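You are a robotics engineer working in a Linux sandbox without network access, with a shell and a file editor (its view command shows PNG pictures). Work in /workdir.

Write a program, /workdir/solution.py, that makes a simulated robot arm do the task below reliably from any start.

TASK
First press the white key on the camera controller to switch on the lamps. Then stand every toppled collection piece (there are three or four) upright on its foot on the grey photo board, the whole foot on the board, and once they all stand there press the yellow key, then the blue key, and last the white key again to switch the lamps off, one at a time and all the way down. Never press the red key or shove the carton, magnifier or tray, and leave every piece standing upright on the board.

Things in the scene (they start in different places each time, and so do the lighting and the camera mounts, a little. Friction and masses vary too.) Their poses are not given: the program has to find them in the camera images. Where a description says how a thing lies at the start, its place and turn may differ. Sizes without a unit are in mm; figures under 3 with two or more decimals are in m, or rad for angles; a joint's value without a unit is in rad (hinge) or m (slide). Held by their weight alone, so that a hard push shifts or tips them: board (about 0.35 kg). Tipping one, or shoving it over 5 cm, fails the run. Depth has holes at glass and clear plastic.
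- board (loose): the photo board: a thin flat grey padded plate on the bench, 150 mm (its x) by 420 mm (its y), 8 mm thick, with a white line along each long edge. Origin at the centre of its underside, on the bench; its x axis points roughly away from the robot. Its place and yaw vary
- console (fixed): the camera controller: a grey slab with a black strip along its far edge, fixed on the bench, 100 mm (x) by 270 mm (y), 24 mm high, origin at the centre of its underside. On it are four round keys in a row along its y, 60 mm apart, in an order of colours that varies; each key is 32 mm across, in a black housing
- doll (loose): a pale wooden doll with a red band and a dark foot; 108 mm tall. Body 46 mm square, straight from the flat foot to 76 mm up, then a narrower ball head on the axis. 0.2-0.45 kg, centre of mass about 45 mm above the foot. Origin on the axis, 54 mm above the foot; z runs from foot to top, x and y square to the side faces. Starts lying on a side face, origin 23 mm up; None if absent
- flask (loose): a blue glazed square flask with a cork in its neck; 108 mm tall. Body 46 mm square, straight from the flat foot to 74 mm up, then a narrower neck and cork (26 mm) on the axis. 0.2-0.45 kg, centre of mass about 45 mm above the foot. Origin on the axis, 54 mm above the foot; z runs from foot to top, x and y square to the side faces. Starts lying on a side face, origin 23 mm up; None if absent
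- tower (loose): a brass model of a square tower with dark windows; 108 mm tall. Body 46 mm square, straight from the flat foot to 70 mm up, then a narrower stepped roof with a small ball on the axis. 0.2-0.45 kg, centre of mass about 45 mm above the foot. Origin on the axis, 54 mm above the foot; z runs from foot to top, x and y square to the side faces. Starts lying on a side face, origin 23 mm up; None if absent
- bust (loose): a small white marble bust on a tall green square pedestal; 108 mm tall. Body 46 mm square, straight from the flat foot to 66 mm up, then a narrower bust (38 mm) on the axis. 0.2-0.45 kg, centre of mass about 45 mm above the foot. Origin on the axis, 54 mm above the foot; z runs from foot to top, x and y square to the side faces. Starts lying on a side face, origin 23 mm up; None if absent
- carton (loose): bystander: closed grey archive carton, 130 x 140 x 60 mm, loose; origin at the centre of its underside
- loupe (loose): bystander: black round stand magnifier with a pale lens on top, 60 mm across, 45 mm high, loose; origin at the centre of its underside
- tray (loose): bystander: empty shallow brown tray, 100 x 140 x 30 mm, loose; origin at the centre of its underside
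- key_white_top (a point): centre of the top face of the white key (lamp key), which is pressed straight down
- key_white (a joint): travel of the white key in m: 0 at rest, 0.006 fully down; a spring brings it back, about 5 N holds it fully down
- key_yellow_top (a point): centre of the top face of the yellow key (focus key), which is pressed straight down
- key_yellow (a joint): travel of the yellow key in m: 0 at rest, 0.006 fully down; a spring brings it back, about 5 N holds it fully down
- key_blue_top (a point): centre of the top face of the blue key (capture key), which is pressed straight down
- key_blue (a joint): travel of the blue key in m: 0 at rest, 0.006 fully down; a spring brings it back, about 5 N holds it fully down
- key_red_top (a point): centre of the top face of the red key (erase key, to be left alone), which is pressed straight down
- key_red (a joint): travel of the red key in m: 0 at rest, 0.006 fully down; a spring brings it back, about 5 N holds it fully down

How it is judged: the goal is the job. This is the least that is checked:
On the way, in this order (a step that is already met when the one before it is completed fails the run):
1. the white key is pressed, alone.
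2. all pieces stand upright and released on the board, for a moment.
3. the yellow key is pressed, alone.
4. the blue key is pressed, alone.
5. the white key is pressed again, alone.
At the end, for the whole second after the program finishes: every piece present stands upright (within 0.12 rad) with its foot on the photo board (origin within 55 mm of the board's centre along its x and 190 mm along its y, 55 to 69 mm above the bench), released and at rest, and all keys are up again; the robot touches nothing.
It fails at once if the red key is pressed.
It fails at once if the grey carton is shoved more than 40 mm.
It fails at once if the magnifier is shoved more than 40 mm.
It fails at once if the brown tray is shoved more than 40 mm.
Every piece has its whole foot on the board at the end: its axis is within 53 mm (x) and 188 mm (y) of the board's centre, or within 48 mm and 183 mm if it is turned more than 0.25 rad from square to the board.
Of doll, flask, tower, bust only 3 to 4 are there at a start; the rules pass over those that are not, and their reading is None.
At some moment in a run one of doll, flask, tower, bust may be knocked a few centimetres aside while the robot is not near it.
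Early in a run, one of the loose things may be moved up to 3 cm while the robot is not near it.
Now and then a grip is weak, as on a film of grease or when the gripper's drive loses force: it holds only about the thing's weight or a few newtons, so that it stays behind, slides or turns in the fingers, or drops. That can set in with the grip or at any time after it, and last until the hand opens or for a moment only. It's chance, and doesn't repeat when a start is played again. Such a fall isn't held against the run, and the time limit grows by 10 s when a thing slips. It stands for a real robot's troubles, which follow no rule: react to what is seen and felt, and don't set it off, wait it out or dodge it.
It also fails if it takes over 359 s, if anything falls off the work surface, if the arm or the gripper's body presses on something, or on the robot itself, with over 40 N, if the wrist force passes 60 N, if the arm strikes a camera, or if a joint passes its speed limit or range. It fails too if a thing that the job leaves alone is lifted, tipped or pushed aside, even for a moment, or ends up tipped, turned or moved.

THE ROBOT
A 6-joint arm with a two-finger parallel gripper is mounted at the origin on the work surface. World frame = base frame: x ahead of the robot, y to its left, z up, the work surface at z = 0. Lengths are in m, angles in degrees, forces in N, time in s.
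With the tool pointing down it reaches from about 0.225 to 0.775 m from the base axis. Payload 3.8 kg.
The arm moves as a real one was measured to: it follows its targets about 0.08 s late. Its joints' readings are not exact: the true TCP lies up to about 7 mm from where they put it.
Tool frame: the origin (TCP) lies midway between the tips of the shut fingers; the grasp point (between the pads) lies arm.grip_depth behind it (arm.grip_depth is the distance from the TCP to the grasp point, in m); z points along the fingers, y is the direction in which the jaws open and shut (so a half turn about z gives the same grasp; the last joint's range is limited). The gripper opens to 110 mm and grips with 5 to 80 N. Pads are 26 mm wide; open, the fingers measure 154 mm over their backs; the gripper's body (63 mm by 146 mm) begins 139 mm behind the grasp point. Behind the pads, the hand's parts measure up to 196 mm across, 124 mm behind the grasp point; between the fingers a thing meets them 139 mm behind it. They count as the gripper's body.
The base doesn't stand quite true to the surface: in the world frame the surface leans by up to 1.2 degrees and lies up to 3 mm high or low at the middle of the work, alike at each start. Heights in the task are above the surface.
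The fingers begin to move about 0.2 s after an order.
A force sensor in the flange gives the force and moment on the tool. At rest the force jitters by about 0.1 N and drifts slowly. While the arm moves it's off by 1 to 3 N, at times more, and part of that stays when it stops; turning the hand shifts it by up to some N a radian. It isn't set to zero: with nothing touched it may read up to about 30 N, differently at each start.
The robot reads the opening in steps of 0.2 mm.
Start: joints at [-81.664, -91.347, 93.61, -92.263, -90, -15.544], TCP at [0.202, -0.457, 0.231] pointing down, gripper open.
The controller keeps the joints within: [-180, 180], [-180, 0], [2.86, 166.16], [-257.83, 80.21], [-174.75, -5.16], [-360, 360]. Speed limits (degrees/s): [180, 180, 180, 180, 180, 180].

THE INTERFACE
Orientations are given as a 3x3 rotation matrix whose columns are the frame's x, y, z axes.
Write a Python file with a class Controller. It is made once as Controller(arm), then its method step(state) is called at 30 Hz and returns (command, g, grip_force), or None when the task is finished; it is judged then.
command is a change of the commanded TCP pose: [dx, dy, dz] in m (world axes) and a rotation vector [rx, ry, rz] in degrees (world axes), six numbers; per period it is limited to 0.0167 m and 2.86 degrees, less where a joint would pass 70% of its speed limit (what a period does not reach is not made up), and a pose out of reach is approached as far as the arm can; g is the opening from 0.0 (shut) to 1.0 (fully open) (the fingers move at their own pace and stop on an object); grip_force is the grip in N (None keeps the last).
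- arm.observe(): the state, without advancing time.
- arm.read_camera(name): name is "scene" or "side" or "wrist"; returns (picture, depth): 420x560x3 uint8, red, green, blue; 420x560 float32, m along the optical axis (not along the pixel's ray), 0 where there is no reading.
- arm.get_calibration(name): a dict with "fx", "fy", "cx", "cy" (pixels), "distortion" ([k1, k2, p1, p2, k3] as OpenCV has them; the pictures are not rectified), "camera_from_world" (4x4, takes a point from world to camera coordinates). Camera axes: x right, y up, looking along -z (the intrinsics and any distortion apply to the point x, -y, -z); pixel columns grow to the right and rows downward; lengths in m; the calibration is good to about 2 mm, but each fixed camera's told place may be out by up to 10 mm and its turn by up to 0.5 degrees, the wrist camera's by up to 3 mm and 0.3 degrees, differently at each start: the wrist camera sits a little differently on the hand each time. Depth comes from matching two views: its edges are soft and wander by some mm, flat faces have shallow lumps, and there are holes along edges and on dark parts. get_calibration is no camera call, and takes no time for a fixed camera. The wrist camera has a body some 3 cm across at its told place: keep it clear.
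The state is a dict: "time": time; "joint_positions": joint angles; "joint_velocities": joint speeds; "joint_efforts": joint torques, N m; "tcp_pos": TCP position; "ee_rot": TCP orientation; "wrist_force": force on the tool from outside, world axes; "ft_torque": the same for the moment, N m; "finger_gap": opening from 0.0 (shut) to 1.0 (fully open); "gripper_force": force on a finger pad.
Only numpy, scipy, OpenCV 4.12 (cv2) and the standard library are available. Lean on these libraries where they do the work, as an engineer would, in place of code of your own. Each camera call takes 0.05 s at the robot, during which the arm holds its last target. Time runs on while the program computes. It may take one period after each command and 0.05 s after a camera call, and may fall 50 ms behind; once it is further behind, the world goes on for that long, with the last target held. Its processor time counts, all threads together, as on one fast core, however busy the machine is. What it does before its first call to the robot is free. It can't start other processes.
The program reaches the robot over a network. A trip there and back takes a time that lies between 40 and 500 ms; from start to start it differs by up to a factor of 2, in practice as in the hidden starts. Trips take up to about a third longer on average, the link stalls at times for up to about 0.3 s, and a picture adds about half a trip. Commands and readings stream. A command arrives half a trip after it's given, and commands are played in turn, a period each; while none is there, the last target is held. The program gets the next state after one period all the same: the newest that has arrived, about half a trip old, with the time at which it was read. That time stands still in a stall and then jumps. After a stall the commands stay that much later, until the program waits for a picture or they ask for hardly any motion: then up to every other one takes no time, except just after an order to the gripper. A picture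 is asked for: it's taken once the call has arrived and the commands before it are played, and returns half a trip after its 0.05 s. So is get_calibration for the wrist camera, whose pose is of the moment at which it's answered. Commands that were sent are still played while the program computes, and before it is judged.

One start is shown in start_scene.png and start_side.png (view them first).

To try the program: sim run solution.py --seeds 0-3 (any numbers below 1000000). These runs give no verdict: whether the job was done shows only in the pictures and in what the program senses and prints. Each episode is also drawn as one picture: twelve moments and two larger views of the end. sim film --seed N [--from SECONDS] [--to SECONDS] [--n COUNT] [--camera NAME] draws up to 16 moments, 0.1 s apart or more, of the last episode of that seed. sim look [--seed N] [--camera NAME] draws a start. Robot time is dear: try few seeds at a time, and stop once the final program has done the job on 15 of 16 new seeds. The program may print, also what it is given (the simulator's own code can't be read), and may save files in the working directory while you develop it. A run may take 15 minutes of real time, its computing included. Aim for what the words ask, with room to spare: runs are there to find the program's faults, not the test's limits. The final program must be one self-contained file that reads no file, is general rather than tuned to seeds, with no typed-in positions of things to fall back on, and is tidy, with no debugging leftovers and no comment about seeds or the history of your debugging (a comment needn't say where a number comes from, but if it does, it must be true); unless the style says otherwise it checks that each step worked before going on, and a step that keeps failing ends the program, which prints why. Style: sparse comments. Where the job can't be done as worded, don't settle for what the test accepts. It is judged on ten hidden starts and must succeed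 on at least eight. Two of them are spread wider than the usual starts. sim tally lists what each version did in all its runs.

View /workdir/start_scene.png

View /workdir/start_side.png

```bash
cd /workdir; ls -la; sim --help; sim run --help; sim film --help; sim look --help; nproc; python3 -c "import numpy,scipy,cv2;print(numpy.__version__,scipy.__version__,cv2.__version__)"; python3 -c "import matplotlib"
```

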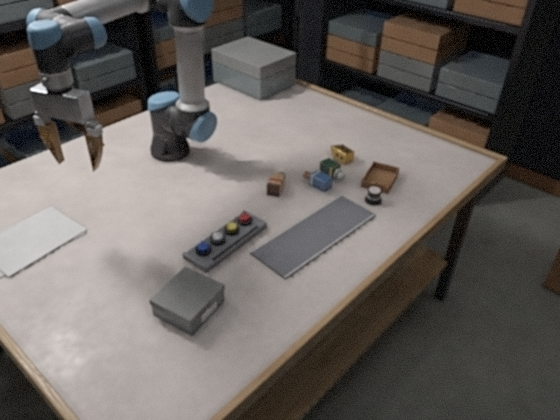

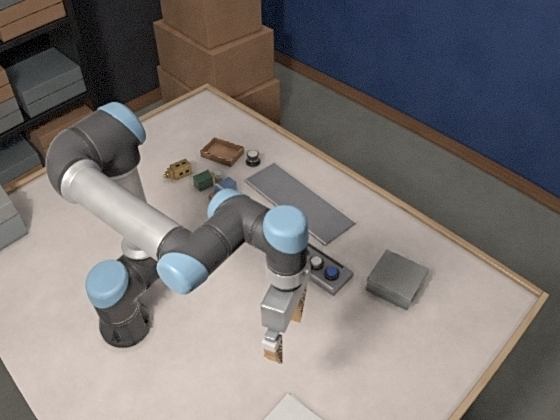

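```text
total 700
drwxr-xr-x  3 agent agent   4096 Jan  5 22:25 .
drwxr-xr-x 23 root  root    4096 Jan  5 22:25 ..
drwxr-xr-x  2 agent agent   4096 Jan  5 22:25 pics
-rw-r--r--  1 agent agent 359337 Jan  1  1970 start_scene.png
-rw-r--r--  1 agent agent 340724 Jan  1  1970 start_side.png
usage: sim [-h] {run,look,film,tally} ...

positional arguments:
  {run,look,film,tally}

options:
  -h, --help            show this help message and exit
usage: sim run [-h] [--seeds SEEDS] [--film] program

positional arguments:
  program

options:
  -h, --help     show this help message and exit
  --seeds SEEDS
  --film
usage: sim film [-h] [--seed SEED] [--from START] [--to STOP] [--n N]
                [--camera CAMERA]

options:
  -h, --help       show this help message and exit
  --seed SEED
  --from START
  --to STOP
  --n N
  --camera CAMERA
usage: sim look [-h] [--seed SEED] [--camera CAMERA]

options:
  -h, --help       show this help message and exit
  --seed SEED
  --camera CAMERA
4
2.3.5 1.16.1 4.12.0
Traceback (most recent call last):
  File "<string>", line 1, in <module>
    import matplotlib
ModuleNotFoundError: No module named 'matplotlib'
```

```bash
cd /workdir; for s in 0 1 2 3 4 5; do sim look --seed $s; done; sim look --seed 0 --camera wrist; ls pics; sim tally
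```

```text
picture: /workdir/pics/look_1.png
picture: /workdir/pics/look_2.png
picture: /workdir/pics/look_3.png
picture: /workdir/pics/look_4.png
picture: /workdir/pics/look_5.png
picture: /workdir/pics/look_6.png
picture: /workdir/pics/look_7.png
look_1.png
look_2.png
look_3.png
look_4.png
look_5.png
look_6.png
look_7.png
no runs yet
```

```bash
cd /workdir; python3 -c "
import cv2,numpy as np
im=[cv2.imread(f'pics/look_{i}.png') for i in range(1,8)]
print([i.shape for i in im])
cv2.imwrite('m.png',np.vstack([np.hstack(im[0:3]),np.hstack(im[3:6])]))"
```

View /workdir/m.png

View /workdir/pics/look_7.png

```text
[(420, 560, 3), (420, 560, 3), (420, 560, 3), (420, 560, 3), (420, 560, 3), (420, 560, 3), (420, 560, 3)]
```

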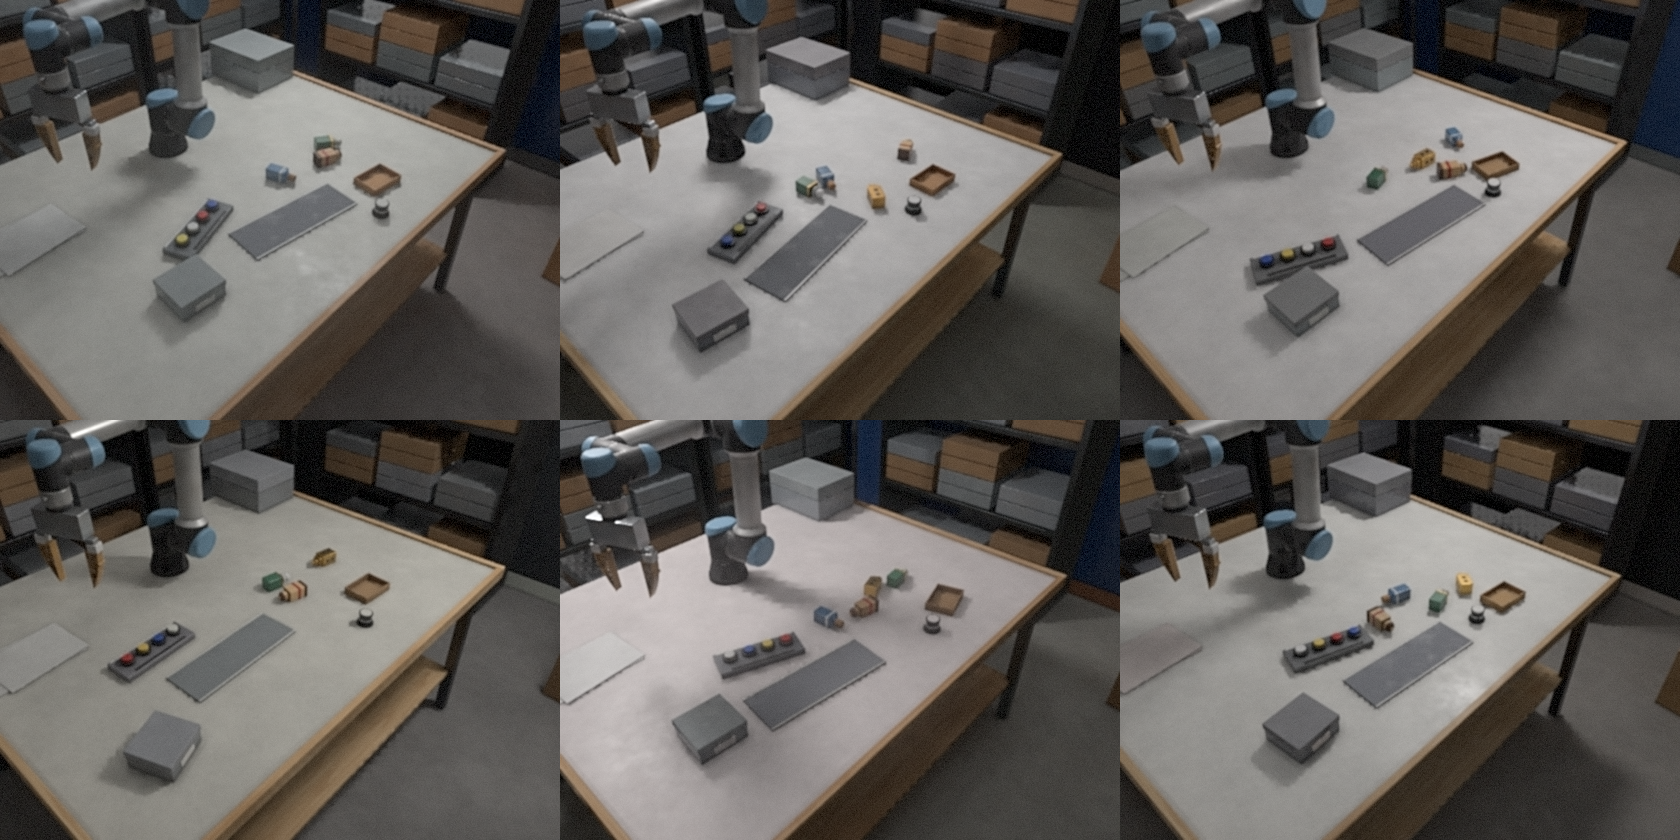

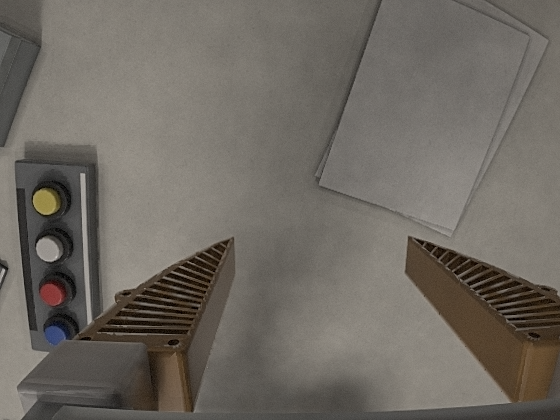

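```bash
cd /workdir; mkdir -p d; cat > probe.py <<'E'
import numpy as np, pickle, time
from scipy.spatial.transform import Rotation as Ro
class Controller:
    def __init__(s,arm):
        s.arm=arm; s.g=1.0; s.gen=s.run(); s.log=[]; s.shots=[]
        print(arm.grip_depth,[a for a in dir(arm) if a[0]!='_'])
    def step(s,st):
        s.st=st; s.log.append(st)
        c=next(s.gen,None)
        return None if c is None else (c,s.g,40)
    def wait(s,n):
        for _ in range(n): yield np.zeros(6)
    def move(s,p,R):
        d=np.r_[p-s.p,Ro.from_matrix(R@s.R.T).as_rotvec(degrees=True)]
        n=int(max(np.linalg.norm(d[:3])/.008,np.linalg.norm(d[3:])/1.4,10))
        u=np.diff(.5-.5*np.cos(np.linspace(0,np.pi,n+1)))
        for k in u: yield d*k
        s.p,s.R=p,R
        yield from s.wait(20)
    def shot(s,n):
        im,d=s.arm.read_camera(n); c=s.arm.get_calibration(n)
        s.shots.append((n,im,d,c,s.arm.observe()))
    def run(s):
        s.p=np.array(s.st['tcp_pos']); s.R=np.array(s.st['ee_rot']); print(s.st)
        for n in ('scene','side','wrist'):
            s.shot(n); print(s.shots[-1][3], s.shots[-1][4]['time'])
        R=Ro.from_euler('z',90,degrees=True).as_matrix()@s.R
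        for p in [(.42,-.2,.25),(.5,.05,.25),(.4,.3,.25),(.4,.3,.12)]:
            yield from s.move(np.array(p),R); s.shot('wrist')
        s.shot('scene'); s.shot('side')
        s.g=.42; yield from s.wait(45); s.shot('wrist')
        s.g=0; yield from s.wait(45); s.shot('wrist'); s.shot('scene')
        pickle.dump((s.shots,s.log),open('d/probe.pkl','wb'))
E
sim run probe.py --seeds 1
```

```text
seed 1: ran (15.44 s)
  peaks (forces smoothed over 0.04 s; joint_speed as a share of its limit): {'wrist_N': 2.94, 'joint_speed': 0.3}
  printed:
    0.0189 ['PlanningError', 'get_calibration', 'grip_depth', 'observe', 'read_camera']
    {'time': 0.0, 'joint_positions': array([-81.66367454, -91.34574455,  93.60984457, -92.26431048,
           -89.99952291, -15.54342825]), 'joint_velocities': array([-0.00146116,  0.01764162, -0.04743622, -0.03944631,  0.04708714,
            0.040109  ]), 'joint_efforts': array([-3.58631471e-01, -2.26192681e+01, -2.45963713e+01, -2.87882102e+00,
            1.75299666e-02,  2.72055667e-02]), 'tcp_pos': array([ 0.20242756, -0.45719593,  0.2310969 ]), 'ee_rot': array([[-4.04818497e-01,  9.14397061e-01,  8.77136880e-06],
           [ 9.14397061e-01,  4.04818497e-01, -2.42714615e-06],
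           [-5.77018764e-06,  7.03796019e-06, -1.00000000e+00]]), 'wrist_force': array([ 0.97058995, -6.48492059, -2.90307282]), 'ft_torque': array([-0.07397274, -0.0065352 ,  0.00041741]), 'gripper_force': 0.0, 'finger_gap': 1.0003257918552035}
    {'fx': 512.3239246609229, 'fy': 512.3239246609229, 'cx': 277.04633305326587, 'cy': 207.81945853368404, 'distortion': array([0.0153065, 0.       , 0.       , 0.       , 0.       ]), 'camera_from_world': array([[ 0.74512195,  0.66655145,  0.02241529, -0.43111241],
           [-0.40741933,  0.42832049,  0.80656745,  0.21355525],
           [ 0.52801777, -0.61012353,  0.59071694, -1.97704676],
           [ 0.        ,  0.        ,  0.        ,  1.        ]])} 0.1667
    {'fx': 498.9320628416864, 'fy': 498.9320628416864, 'cx': 282.8605036367881, 'cy': 212.08960398214012, 'distortion': array([-0.18689422,  0.        ,  0.        ,  0.        ,  0.        ]), 'camera_from_world': array([[ 0.7002742 , -0.71312885, -0.03260797, -0.45203673],
           [ 0.51705123,  0.47517722,  0.71194426, -0.33401257],
           [-0.49221343, -0.51541619,  0.7014785 , -1.39789126],
           [ 0.        ,  0.        ,  0.        ,  1.        ]])} 0.3917
    {'fx': 365.0642915990174, 'fy': 365.0642915990174, 'cx': 282.65606436977805, 'cy': 215.0715800311148, 'distortion': array([-0.10032539,  0.        ,  0.        ,  0.        ,  0.        ]), 'camera_from_world': array([[-9.14129297e-01, -4.05422626e-01, -3.50198070e-04,
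             2.38235371e-02],
           [ 3.94201880e-01, -8.88626767e-01, -2.34408505e-01,
            -4.56712448e-01],
           [ 9.47233163e-02, -2.14417730e-01,  9.72138123e-01,
            -5.76422594e-01],
           [ 0.00000000e+00,  0.00000000e+00,  0.00000000e+00,
             1.00000000e+00]])} 0.7417
seed 1 drawn, picture: /workdir/pics/film_1_1.png
1 run
```

```bash
cd /workdir; cat > an.py <<'E'
import pickle,numpy as np,cv2
np.set_printoptions(precision=4,suppress=True,linewidth=150)
S,L=pickle.load(open('d/probe.pkl','rb'))
ims=[]
for n,im,d,c,st in S:
    T=np.linalg.inv(c['camera_from_world'])
    if n=='wrist':
        H=np.eye(4);H[:3,:3]=st['ee_rot'];H[:3,3]=st['tcp_pos']
        print(st['time'],st['tcp_pos'],st['joint_positions'],st['finger_gap']);print((np.linalg.inv(H)@T)[:3])
        v=cv2.applyColorMap(np.uint8(np.clip((d-.1)/.6,0,1)*255),cv2.COLORMAP_TURBO);v[d==0]=0
        ims.append(np.vstack([im[...,::-1],v]))
    else: print(n,T[:3,3])
cv2.imwrite('m.png',np.vstack([np.hstack(ims[1:4]),np.hstack(ims[4:7])]))
for s in L[-95::3]: print(s['time'],s['finger_gap'],s['gripper_force'],s['wrist_force'])
E
python3 an.py
```

View /workdir/m.png

```text
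scene [ 1.4522 -1.0104  1.0053]
side [-0.1988 -0.8841  1.2036]
0.7417 [ 0.2024 -0.4572  0.2311] [-81.6644 -91.3478  93.6098 -92.2629 -89.9995 -15.5427] 1.0003257918552035
[[-0.0007 -0.9721 -0.2344 -0.0791]
 [-1.      0.0007 -0.0002  0.024 ]
 [ 0.0003  0.2344 -0.9721 -0.2222]]
3.9083 [ 0.42 -0.2   0.25] [-42.2045 -96.2789  95.4277 -89.1449 -90.003  -66.0852] 1.0003257918552035
[[-0.0006 -0.9722 -0.2343 -0.0791]
 [-1.      0.0007 -0.0001  0.024 ]
 [ 0.0003  0.2343 -0.9722 -0.2223]]
6.0083 [0.5  0.05 0.25] [ -9.7536 -91.0384  90.5427 -89.5079 -89.9988 -33.6363] 1.0003257918552035
[[-0.0006 -0.9721 -0.2345 -0.0791]
 [-1.      0.0007 -0.0002  0.024 ]
 [ 0.0004  0.2345 -0.9721 -0.2222]]
8.1333 [0.4  0.3  0.25] [ 21.3271 -91.387   90.8885 -89.501  -89.9981  -2.5536] 1.0003257918552035
[[-0.0006 -0.9721 -0.2344 -0.0791]
 [-1.      0.0007 -0.0002  0.024 ]
 [ 0.0003  0.2344 -0.9721 -0.2222]]
9.7 [0.4  0.3  0.12] [  21.3264  -88.5577  107.3911 -108.8356  -90.003    -2.5542] 1.0003257918552035
[[-0.0006 -0.9721 -0.2344 -0.0791]
 [-1.      0.0007 -0.0002  0.024 ]
 [ 0.0004  0.2344 -0.9721 -0.2222]]
scene [ 1.4522 -1.0104  1.0053]
side [-0.1988 -0.8841  1.2036]
12.0083 [0.4  0.3  0.12] [  21.3257  -88.5584  107.3945 -108.8342  -90.0009   -2.5536] 0.42001809954751135
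[[-0.0007 -0.9721 -0.2344 -0.0791]
 [-1.      0.0007 -0.0002  0.024 ]
 [ 0.0004  0.2344 -0.9721 -0.2222]]
13.8583 [0.4  0.3  0.12] [  21.3243  -88.5564  107.3911 -108.8377  -90.0009   -2.5563] 0.004452488687782806
[[-0.0006 -0.9721 -0.2345 -0.0791]
 [-1.      0.0007 -0.0002  0.024 ]
 [ 0.0004  0.2345 -0.9721 -0.2222]]
scene [ 1.4522 -1.0104  1.0053]
9.2 1.0003257918552035 0.0 [ 1.9148  0.8324 -2.801 ]
9.3 1.0003257918552035 0.0 [ 1.9999  0.775  -2.5519]
10.2083 1.0003257918552035 0.0 [ 1.8385  0.9182 -2.5452]
10.3083 1.0003257918552035 0.0 [ 1.7711  0.8796 -2.704 ]
10.4083 1.0003257918552035 0.0 [ 1.9564  0.9635 -2.5303]
10.5083 0.9172126696832579 0.0 [ 2.0791  0.834  -2.5769]
10.6083 0.5877285067873304 0.0 [ 1.9153  0.8747 -2.6318]
10.7083 0.44079638009049776 0.0 [ 2.0689  0.84   -2.7089]
10.8083 0.42298642533936653 0.0 [ 1.7861  0.6993 -2.6742]
10.9083 0.42001809954751135 0.0 [ 2.0614  0.7582 -2.6602]
11.0083 0.42001809954751135 0.0 [ 1.8234  0.7035 -2.7674]
11.1083 0.42001809954751135 0.0 [ 2.0716  0.8993 -2.5278]
11.2083 0.42001809954751135 0.0 [ 1.9299  0.7123 -2.5064]
11.3083 0.42001809954751135 0.0 [ 1.9553  0.7768 -2.6761]
11.4083 0.42001809954751135 0.0 [ 2.0583  0.6965 -2.8537]
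11.5083 0.42001809954751135 0.0 [ 2.0364  0.7057 -2.6882]
11.6083 0.42001809954751135 0.0 [ 1.8002  0.7624 -2.5993]
12.075 0.42001809954751135 0.0 [ 1.8821  0.7484 -2.7369]
12.175 0.42001809954751135 0.0 [ 1.7726  0.6698 -2.6698]
12.275 0.42001809954751135 0.0 [ 2.0074  0.6341 -2.727 ]
12.375 0.3369049773755656 0.0 [ 2.0075  0.676  -2.7443]
12.475 0.06530316742081448 0.0 [ 1.9706  0.7182 -2.5566]
12.575 0.0074208144796380085 0.0 [ 1.9685  0.7682 -2.528 ]
12.675 0.004452488687782806 0.0 [ 2.1739  0.7893 -2.5729]
12.775 0.004452488687782806 0.0 [ 2.0354  0.8285 -2.7145]
12.875 0.004452488687782806 0.0 [ 2.032   0.9243 -2.6409]
12.975 0.004452488687782806 0.0 [ 2.1077  0.5932 -2.7391]
13.075 0.004452488687782806 0.0 [ 1.8765  0.9826 -2.4921]
13.175 0.004452488687782806 0.0 [ 1.9616  0.7073 -2.7339]
13.275 0.004452488687782806 0.0 [ 1.7773  0.6326 -2.6641]
13.375 0.004452488687782806 0.0 [ 1.9541  0.891  -2.5635]
13.475 0.004452488687782806 0.0 [ 1.83    0.7343 -2.5621]
```

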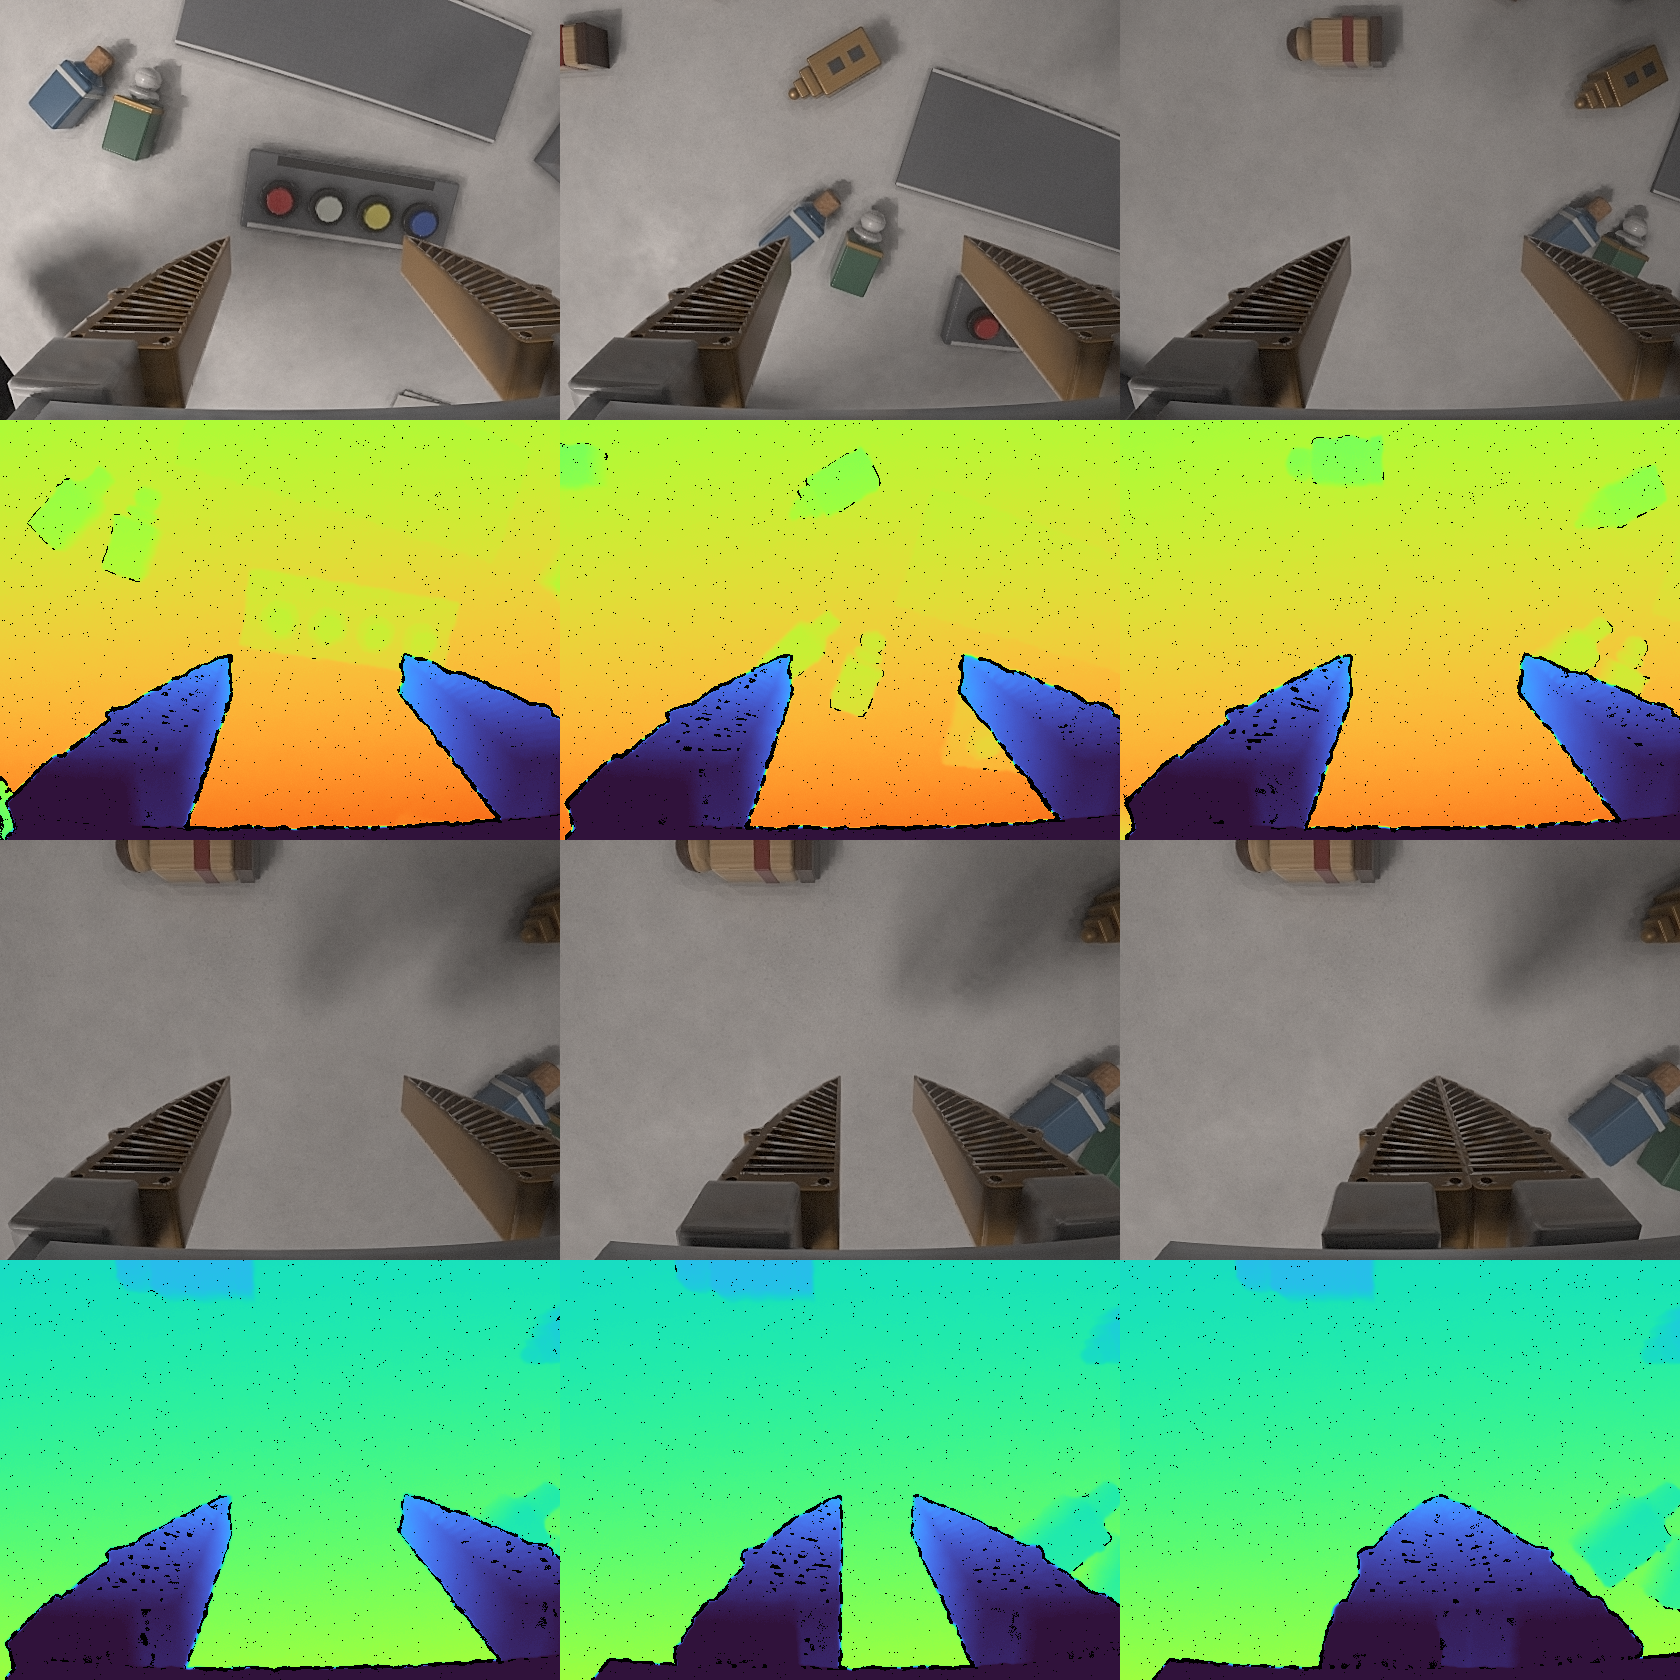

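```bash
cd /workdir; cat > an2.py <<'E'
import pickle,numpy as np,cv2
np.set_printoptions(precision=4,suppress=True,linewidth=150)
S,L=pickle.load(open('d/probe.pkl','rb'))
def cloud(d,c):
    K=np.array([[c['fx'],0,c['cx']],[0,c['fy'],c['cy']],[0,0,1]])
    u,v=np.meshgrid(np.arange(560.),np.arange(420.))
    n=cv2.undistortPoints(np.stack([u,v],-1).reshape(-1,1,2),K,c['distortion']).reshape(420,560,2)
    P=np.stack([n[...,0]*d,-n[...,1]*d,-d],-1);T=np.linalg.inv(c['camera_from_world'])
    return P@T[:3,:3].T+T[:3,3]
def fk(q):
    T=np.diag([-1.,-1,1,1])
    for t,d,a,al in zip(np.radians(q),[.1625,0,0,.1333,.0997,.0996],[0,-.425,-.3922,0,0,0],np.radians([90,0,0,90,-90,0])):
        c,s,ca,sa=np.cos(t),np.sin(t),np.cos(al),np.sin(al)
        T=T@np.array([[c,-s*ca,s*sa,a*c],[s,c*ca,-c*sa,a*s],[0,sa,ca,d],[0,0,0,1]])
    return T
for s in L[::70]:
    H=np.eye(4);H[:3,:3]=s['ee_rot'];H[:3,3]=s['tcp_pos'];print((np.linalg.inv(fk(s['joint_positions']))@H)[:3].ravel())
out=[]
for i,(n,im,d,c,st) in enumerate(S):
    P=cloud(d,c);ok=(d>0)&(abs(P[...,2])<.03)&(P[...,0]>0)&(P[...,0]<.85)&(abs(P[...,1])<.7)
    p=P[ok];w=np.ones(len(p),bool)
    for t in (.01,.005,.003,.003,.003):
        A=np.c_[p[:,:2],np.ones(len(p))];k=np.linalg.lstsq(A[w],p[w,2],rcond=None)[0];r=p[:,2]-A@k;w=abs(r)<t*(1 if n=='wrist' else 4)
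    print(n,k,r[w].std(),k@[.5,0,1])
    h=P[...,2]-P[...,:2]@k[:2]-k[2]
    v=cv2.applyColorMap(np.uint8(np.clip((h+.01)/.07,0,1)*255),cv2.COLORMAP_TURBO);v[d==0]=0
    out.append(v)
    if i in(6,9,10):
        Q=(P-st['tcp_pos'])@st['ee_rot'];Q=Q[(d>0)&(Q[...,2]<.01)]
        for z in np.r_[np.arange(.005,-.02,-.005),np.arange(-.02,-.17,-.015)]:
            for sg in(-1,1):
                q=Q[(abs(Q[:,2]-z)<.0025)&(Q[:,1]*sg>0)]
                if len(q)>5: print('  z %.3f'%z,len(q),np.percentile(q[:,0],[2,98]),np.percentile(q[:,1],[2,98]),end='')
            print()
cv2.imwrite('m.png',np.vstack([np.hstack([out[0],out[1],out[3]]),np.hstack(out[4:7])]))
E
python3 an2.py
```

View /workdir/m.png

```text
[ 0.     -1.      0.     -0.0006  1.      0.     -0.     -0.0003  0.      0.      1.      0.2412]
[ 0.     -1.      0.     -0.0002  1.      0.      0.     -0.0007 -0.      0.      1.      0.2412]
[ 0.     -1.      0.     -0.0005  1.      0.     -0.     -0.0005  0.      0.      1.      0.2412]
[ 0.     -1.      0.     -0.0007  1.      0.     -0.     -0.0001  0.      0.      1.      0.2411]
[ 0.     -1.      0.     -0.0007  1.      0.     -0.     -0.0001  0.      0.      1.      0.2411]
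scene [0.0026 0.0234 0.0051] 0.0044930793121849355 0.006370002720703963
side [-0.0011  0.0167 -0.0053] 0.004407801617252751 -0.005855592200040168
wrist [0.0006 0.0157 0.0046] 0.0009610244862303556 0.00487010973437129
wrist [0.0015 0.017  0.005 ] 0.0009506071019805883 0.005760880098845131
wrist [0.0022 0.0188 0.005 ] 0.0009309722598344152 0.006060198055815997
wrist [0.002  0.0208 0.0046] 0.0009223784360064124 0.0055406343001245485
wrist [0.002  0.0209 0.0046] 0.0007659409073167967 0.005562297793576579
  z 0.005 18 [-0.0102  0.1058] [-0.1473 -0.029 ]  z 0.005 15 [-0.0084  0.0717] [0.0596 0.179 ]
  z 0.000 49 [-0.0112  0.026 ] [-0.1039 -0.0538]  z 0.000 21 [-0.0111  0.0802] [0.0592 0.0916]
  z -0.005 63 [-0.0121  0.0216] [-0.101  -0.0526]  z -0.005 48 [-0.0119  0.1179] [0.0581 0.0939]
  z -0.010 127 [-0.0126  0.017 ] [-0.0817 -0.0521]  z -0.010 53 [-0.0128  0.0876] [0.0578 0.0982]
  z -0.015 153 [-0.0132  0.02  ] [-0.0815 -0.0517]  z -0.015 94 [-0.0133  0.106 ] [0.0573 0.119 ]
  z -0.020 203 [-0.0131  0.0184] [-0.0702 -0.0515]  z -0.020 110 [-0.0135  0.0852] [0.0572 0.1469]
  z -0.035 274 [-0.0125  0.0156] [-0.0872 -0.0522]  z -0.035 180 [-0.0131  0.0454] [0.0572 0.1003]
  z -0.050 358 [-0.0132  0.0176] [-0.0847 -0.052 ]  z -0.050 247 [-0.013  0.025] [0.0572 0.1004]
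  z -0.065 471 [-0.0134  0.0122] [-0.0869 -0.0522]  z -0.065 336 [-0.0132  0.018 ] [0.0574 0.0914]
  z -0.080 597 [-0.0136  0.0154] [-0.0897 -0.0523]  z -0.080 518 [-0.0131  0.022 ] [0.0573 0.0986]
  z -0.095 762 [-0.0135  0.0123] [-0.0869 -0.0523]  z -0.095 682 [-0.013   0.0132] [0.0571 0.0943]
  z -0.110 915 [-0.0135  0.011 ] [-0.0763 -0.0521]  z -0.110 972 [-0.0133  0.0099] [0.0572 0.0963]
  z -0.125 2353 [-0.0139  0.0084] [-0.0657 -0.0525]  z -0.125 2963 [-0.0149  0.0084] [0.0577 0.0953]
  z -0.140 40 [-0.0067 -0.0022] [-0.0584 -0.0005]  z -0.140 1389 [-0.0155 -0.0039] [0.0673 0.0987]
  z -0.155 89 [-0.0197 -0.0157] [-0.0408 -0.0003]  z -0.155 409 [-0.0197 -0.0101] [0.0038 0.092 ]
  z -0.170 237 [-0.0261 -0.0242] [-0.0312 -0.0156]  z -0.170 52 [-0.0258 -0.0244] [0.0619 0.0723]
scene [0.0017 0.0237 0.0057] 0.004511974098302493 0.00654855492360659
side [-0.0019  0.0181 -0.0045] 0.00447942183386501 -0.005432919373689786
wrist [0.0019 0.0208 0.0046] 0.0007666827378605579 0.005572749574089136
  z 0.005 26 [-0.0096  0.1128] [-0.1057 -0.0222]  z 0.005 10 [-0.0093  0.1423] [0.02   0.2055]
  z 0.000 33 [-0.0111  0.0671] [-0.1135 -0.0216]  z 0.000 20 [-0.0099  0.0771] [0.0254 0.1223]
  z -0.005 38 [-0.0126  0.0203] [-0.1002 -0.0206]  z -0.005 21 [-0.0113  0.1272] [0.0225 0.1581]
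  z -0.010 79 [-0.0126  0.0406] [-0.0676 -0.0203]  z -0.010 46 [-0.0116  0.0934] [0.0251 0.0549]
  z -0.015 119 [-0.0127  0.0124] [-0.0563 -0.0201]  z -0.015 39 [-0.0123  0.0984] [0.0251 0.1223]
  z -0.020 148 [-0.0126  0.0525] [-0.0926 -0.0203]  z -0.020 68 [-0.0123  0.0328] [0.0258 0.0785]
  z -0.035 232 [-0.0128  0.0217] [-0.0636 -0.0205]  z -0.035 98 [-0.0126  0.0207] [0.026 0.078]
  z -0.050 275 [-0.0134  0.0135] [-0.0615 -0.0201]  z -0.050 159 [-0.0135  0.0017] [0.0259 0.0637]
  z -0.065 373 [-0.0133  0.0143] [-0.0516 -0.0202]  z -0.065 296 [-0.0134  0.0004] [0.0253 0.0558]
  z -0.080 561 [-0.0138  0.0148] [-0.0574 -0.0202]  z -0.080 417 [-0.0131  0.0043] [0.0256 0.0653]
  z -0.095 717 [-0.0136  0.0114] [-0.0569 -0.0202]  z -0.095 520 [-0.0135  0.002 ] [0.0258 0.0614]
  z -0.110 1100 [-0.0138  0.0105] [-0.0577 -0.0202]  z -0.110 848 [-0.0136 -0.0075] [0.026  0.0636]
  z -0.125 3081 [-0.0153  0.0079] [-0.0576 -0.021 ]  z -0.125 2867 [-0.0152  0.0077] [0.0262 0.0644]
  z -0.140 1132 [-0.0159 -0.0048] [-0.0547 -0.0288]  z -0.140 1356 [-0.0156 -0.0063] [0.037  0.0671]
  z -0.155 118 [-0.0201 -0.0156] [-0.043  -0.0029]  z -0.155 191 [-0.0197 -0.0156] [0.0058 0.0806]
  z -0.170 245 [-0.0261 -0.0242] [-0.0312 -0.014 ]  z -0.170 61 [-0.0261 -0.0243] [0.0611 0.0723]
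wrist [0.0019 0.0207 0.0047] 0.0007696202653484817 0.0056060250621902015
  z 0.005 10 [-0.0101  0.0382] [-0.08   -0.0014]  z 0.005 10 [-0.0098  0.12  ] [0.0014 0.0983]
  z 0.000 8 [-0.0107  0.0402] [-0.0853 -0.0007]  z 0.000 13 [-0.0111  0.0596] [0.0005 0.0638]
  z -0.005 16 [-0.012   0.0743] [-0.1254 -0.0006]  z -0.005 28 [-0.0122  0.1187] [0.0006 0.1266]
  z -0.010 29 [-0.0125  0.0134] [-0.0478 -0.    ]  z -0.010 44 [-0.0125  0.1121] [0.0003 0.1173]
  z -0.015 40 [-0.0128  0.0526] [-0.0985 -0.0004]  z -0.015 49 [-0.012   0.0366] [0.0006 0.0532]
  z -0.020 60 [-0.013   0.0158] [-0.0614 -0.0004]  z -0.020 76 [-0.0121  0.0444] [0.001  0.0596]
  z -0.035 122 [-0.0133  0.0081] [-0.0554 -0.0005]  z -0.035 120 [-0.0132 -0.0082] [0.0007 0.0258]
  z -0.050 139 [-0.0136  0.0033] [-0.0525 -0.001 ]  z -0.050 181 [-0.0135 -0.0035] [0.0008 0.0347]
  z -0.065 232 [-0.0132 -0.0022] [-0.0456 -0.0009]  z -0.065 306 [-0.0136  0.0034] [0.0009 0.0443]
  z -0.080 384 [-0.0136 -0.0093] [-0.0391 -0.001 ]  z -0.080 447 [-0.0135 -0.0059] [0.0008 0.0419]
  z -0.095 535 [-0.0135 -0.0096] [-0.0379 -0.0007]  z -0.095 639 [-0.0132 -0.0099] [0.0008 0.0401]
  z -0.110 779 [-0.0139 -0.0104] [-0.0378 -0.0009]  z -0.110 865 [-0.0136 -0.0106] [0.0007 0.041 ]
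  z -0.125 2721 [-0.0153  0.0079] [-0.0359 -0.0003]  z -0.125 3035 [-0.0152  0.0084] [0.0003 0.0426]
  z -0.140 1443 [-0.0157 -0.0058] [-0.0379 -0.0094]  z -0.140 1429 [-0.0156 -0.0052] [0.0139 0.0454]
  z -0.155 114 [-0.0202 -0.016 ] [-0.0393 -0.0004]  z -0.155 228 [-0.0199 -0.0155] [0.0019 0.0792]
  z -0.170 239 [-0.026  -0.0242] [-0.0313 -0.0169]  z -0.170 61 [-0.0259 -0.0244] [0.0603 0.0723]
scene [0.0025 0.0234 0.0051] 0.0045250306096875255 0.006371959569862806
```

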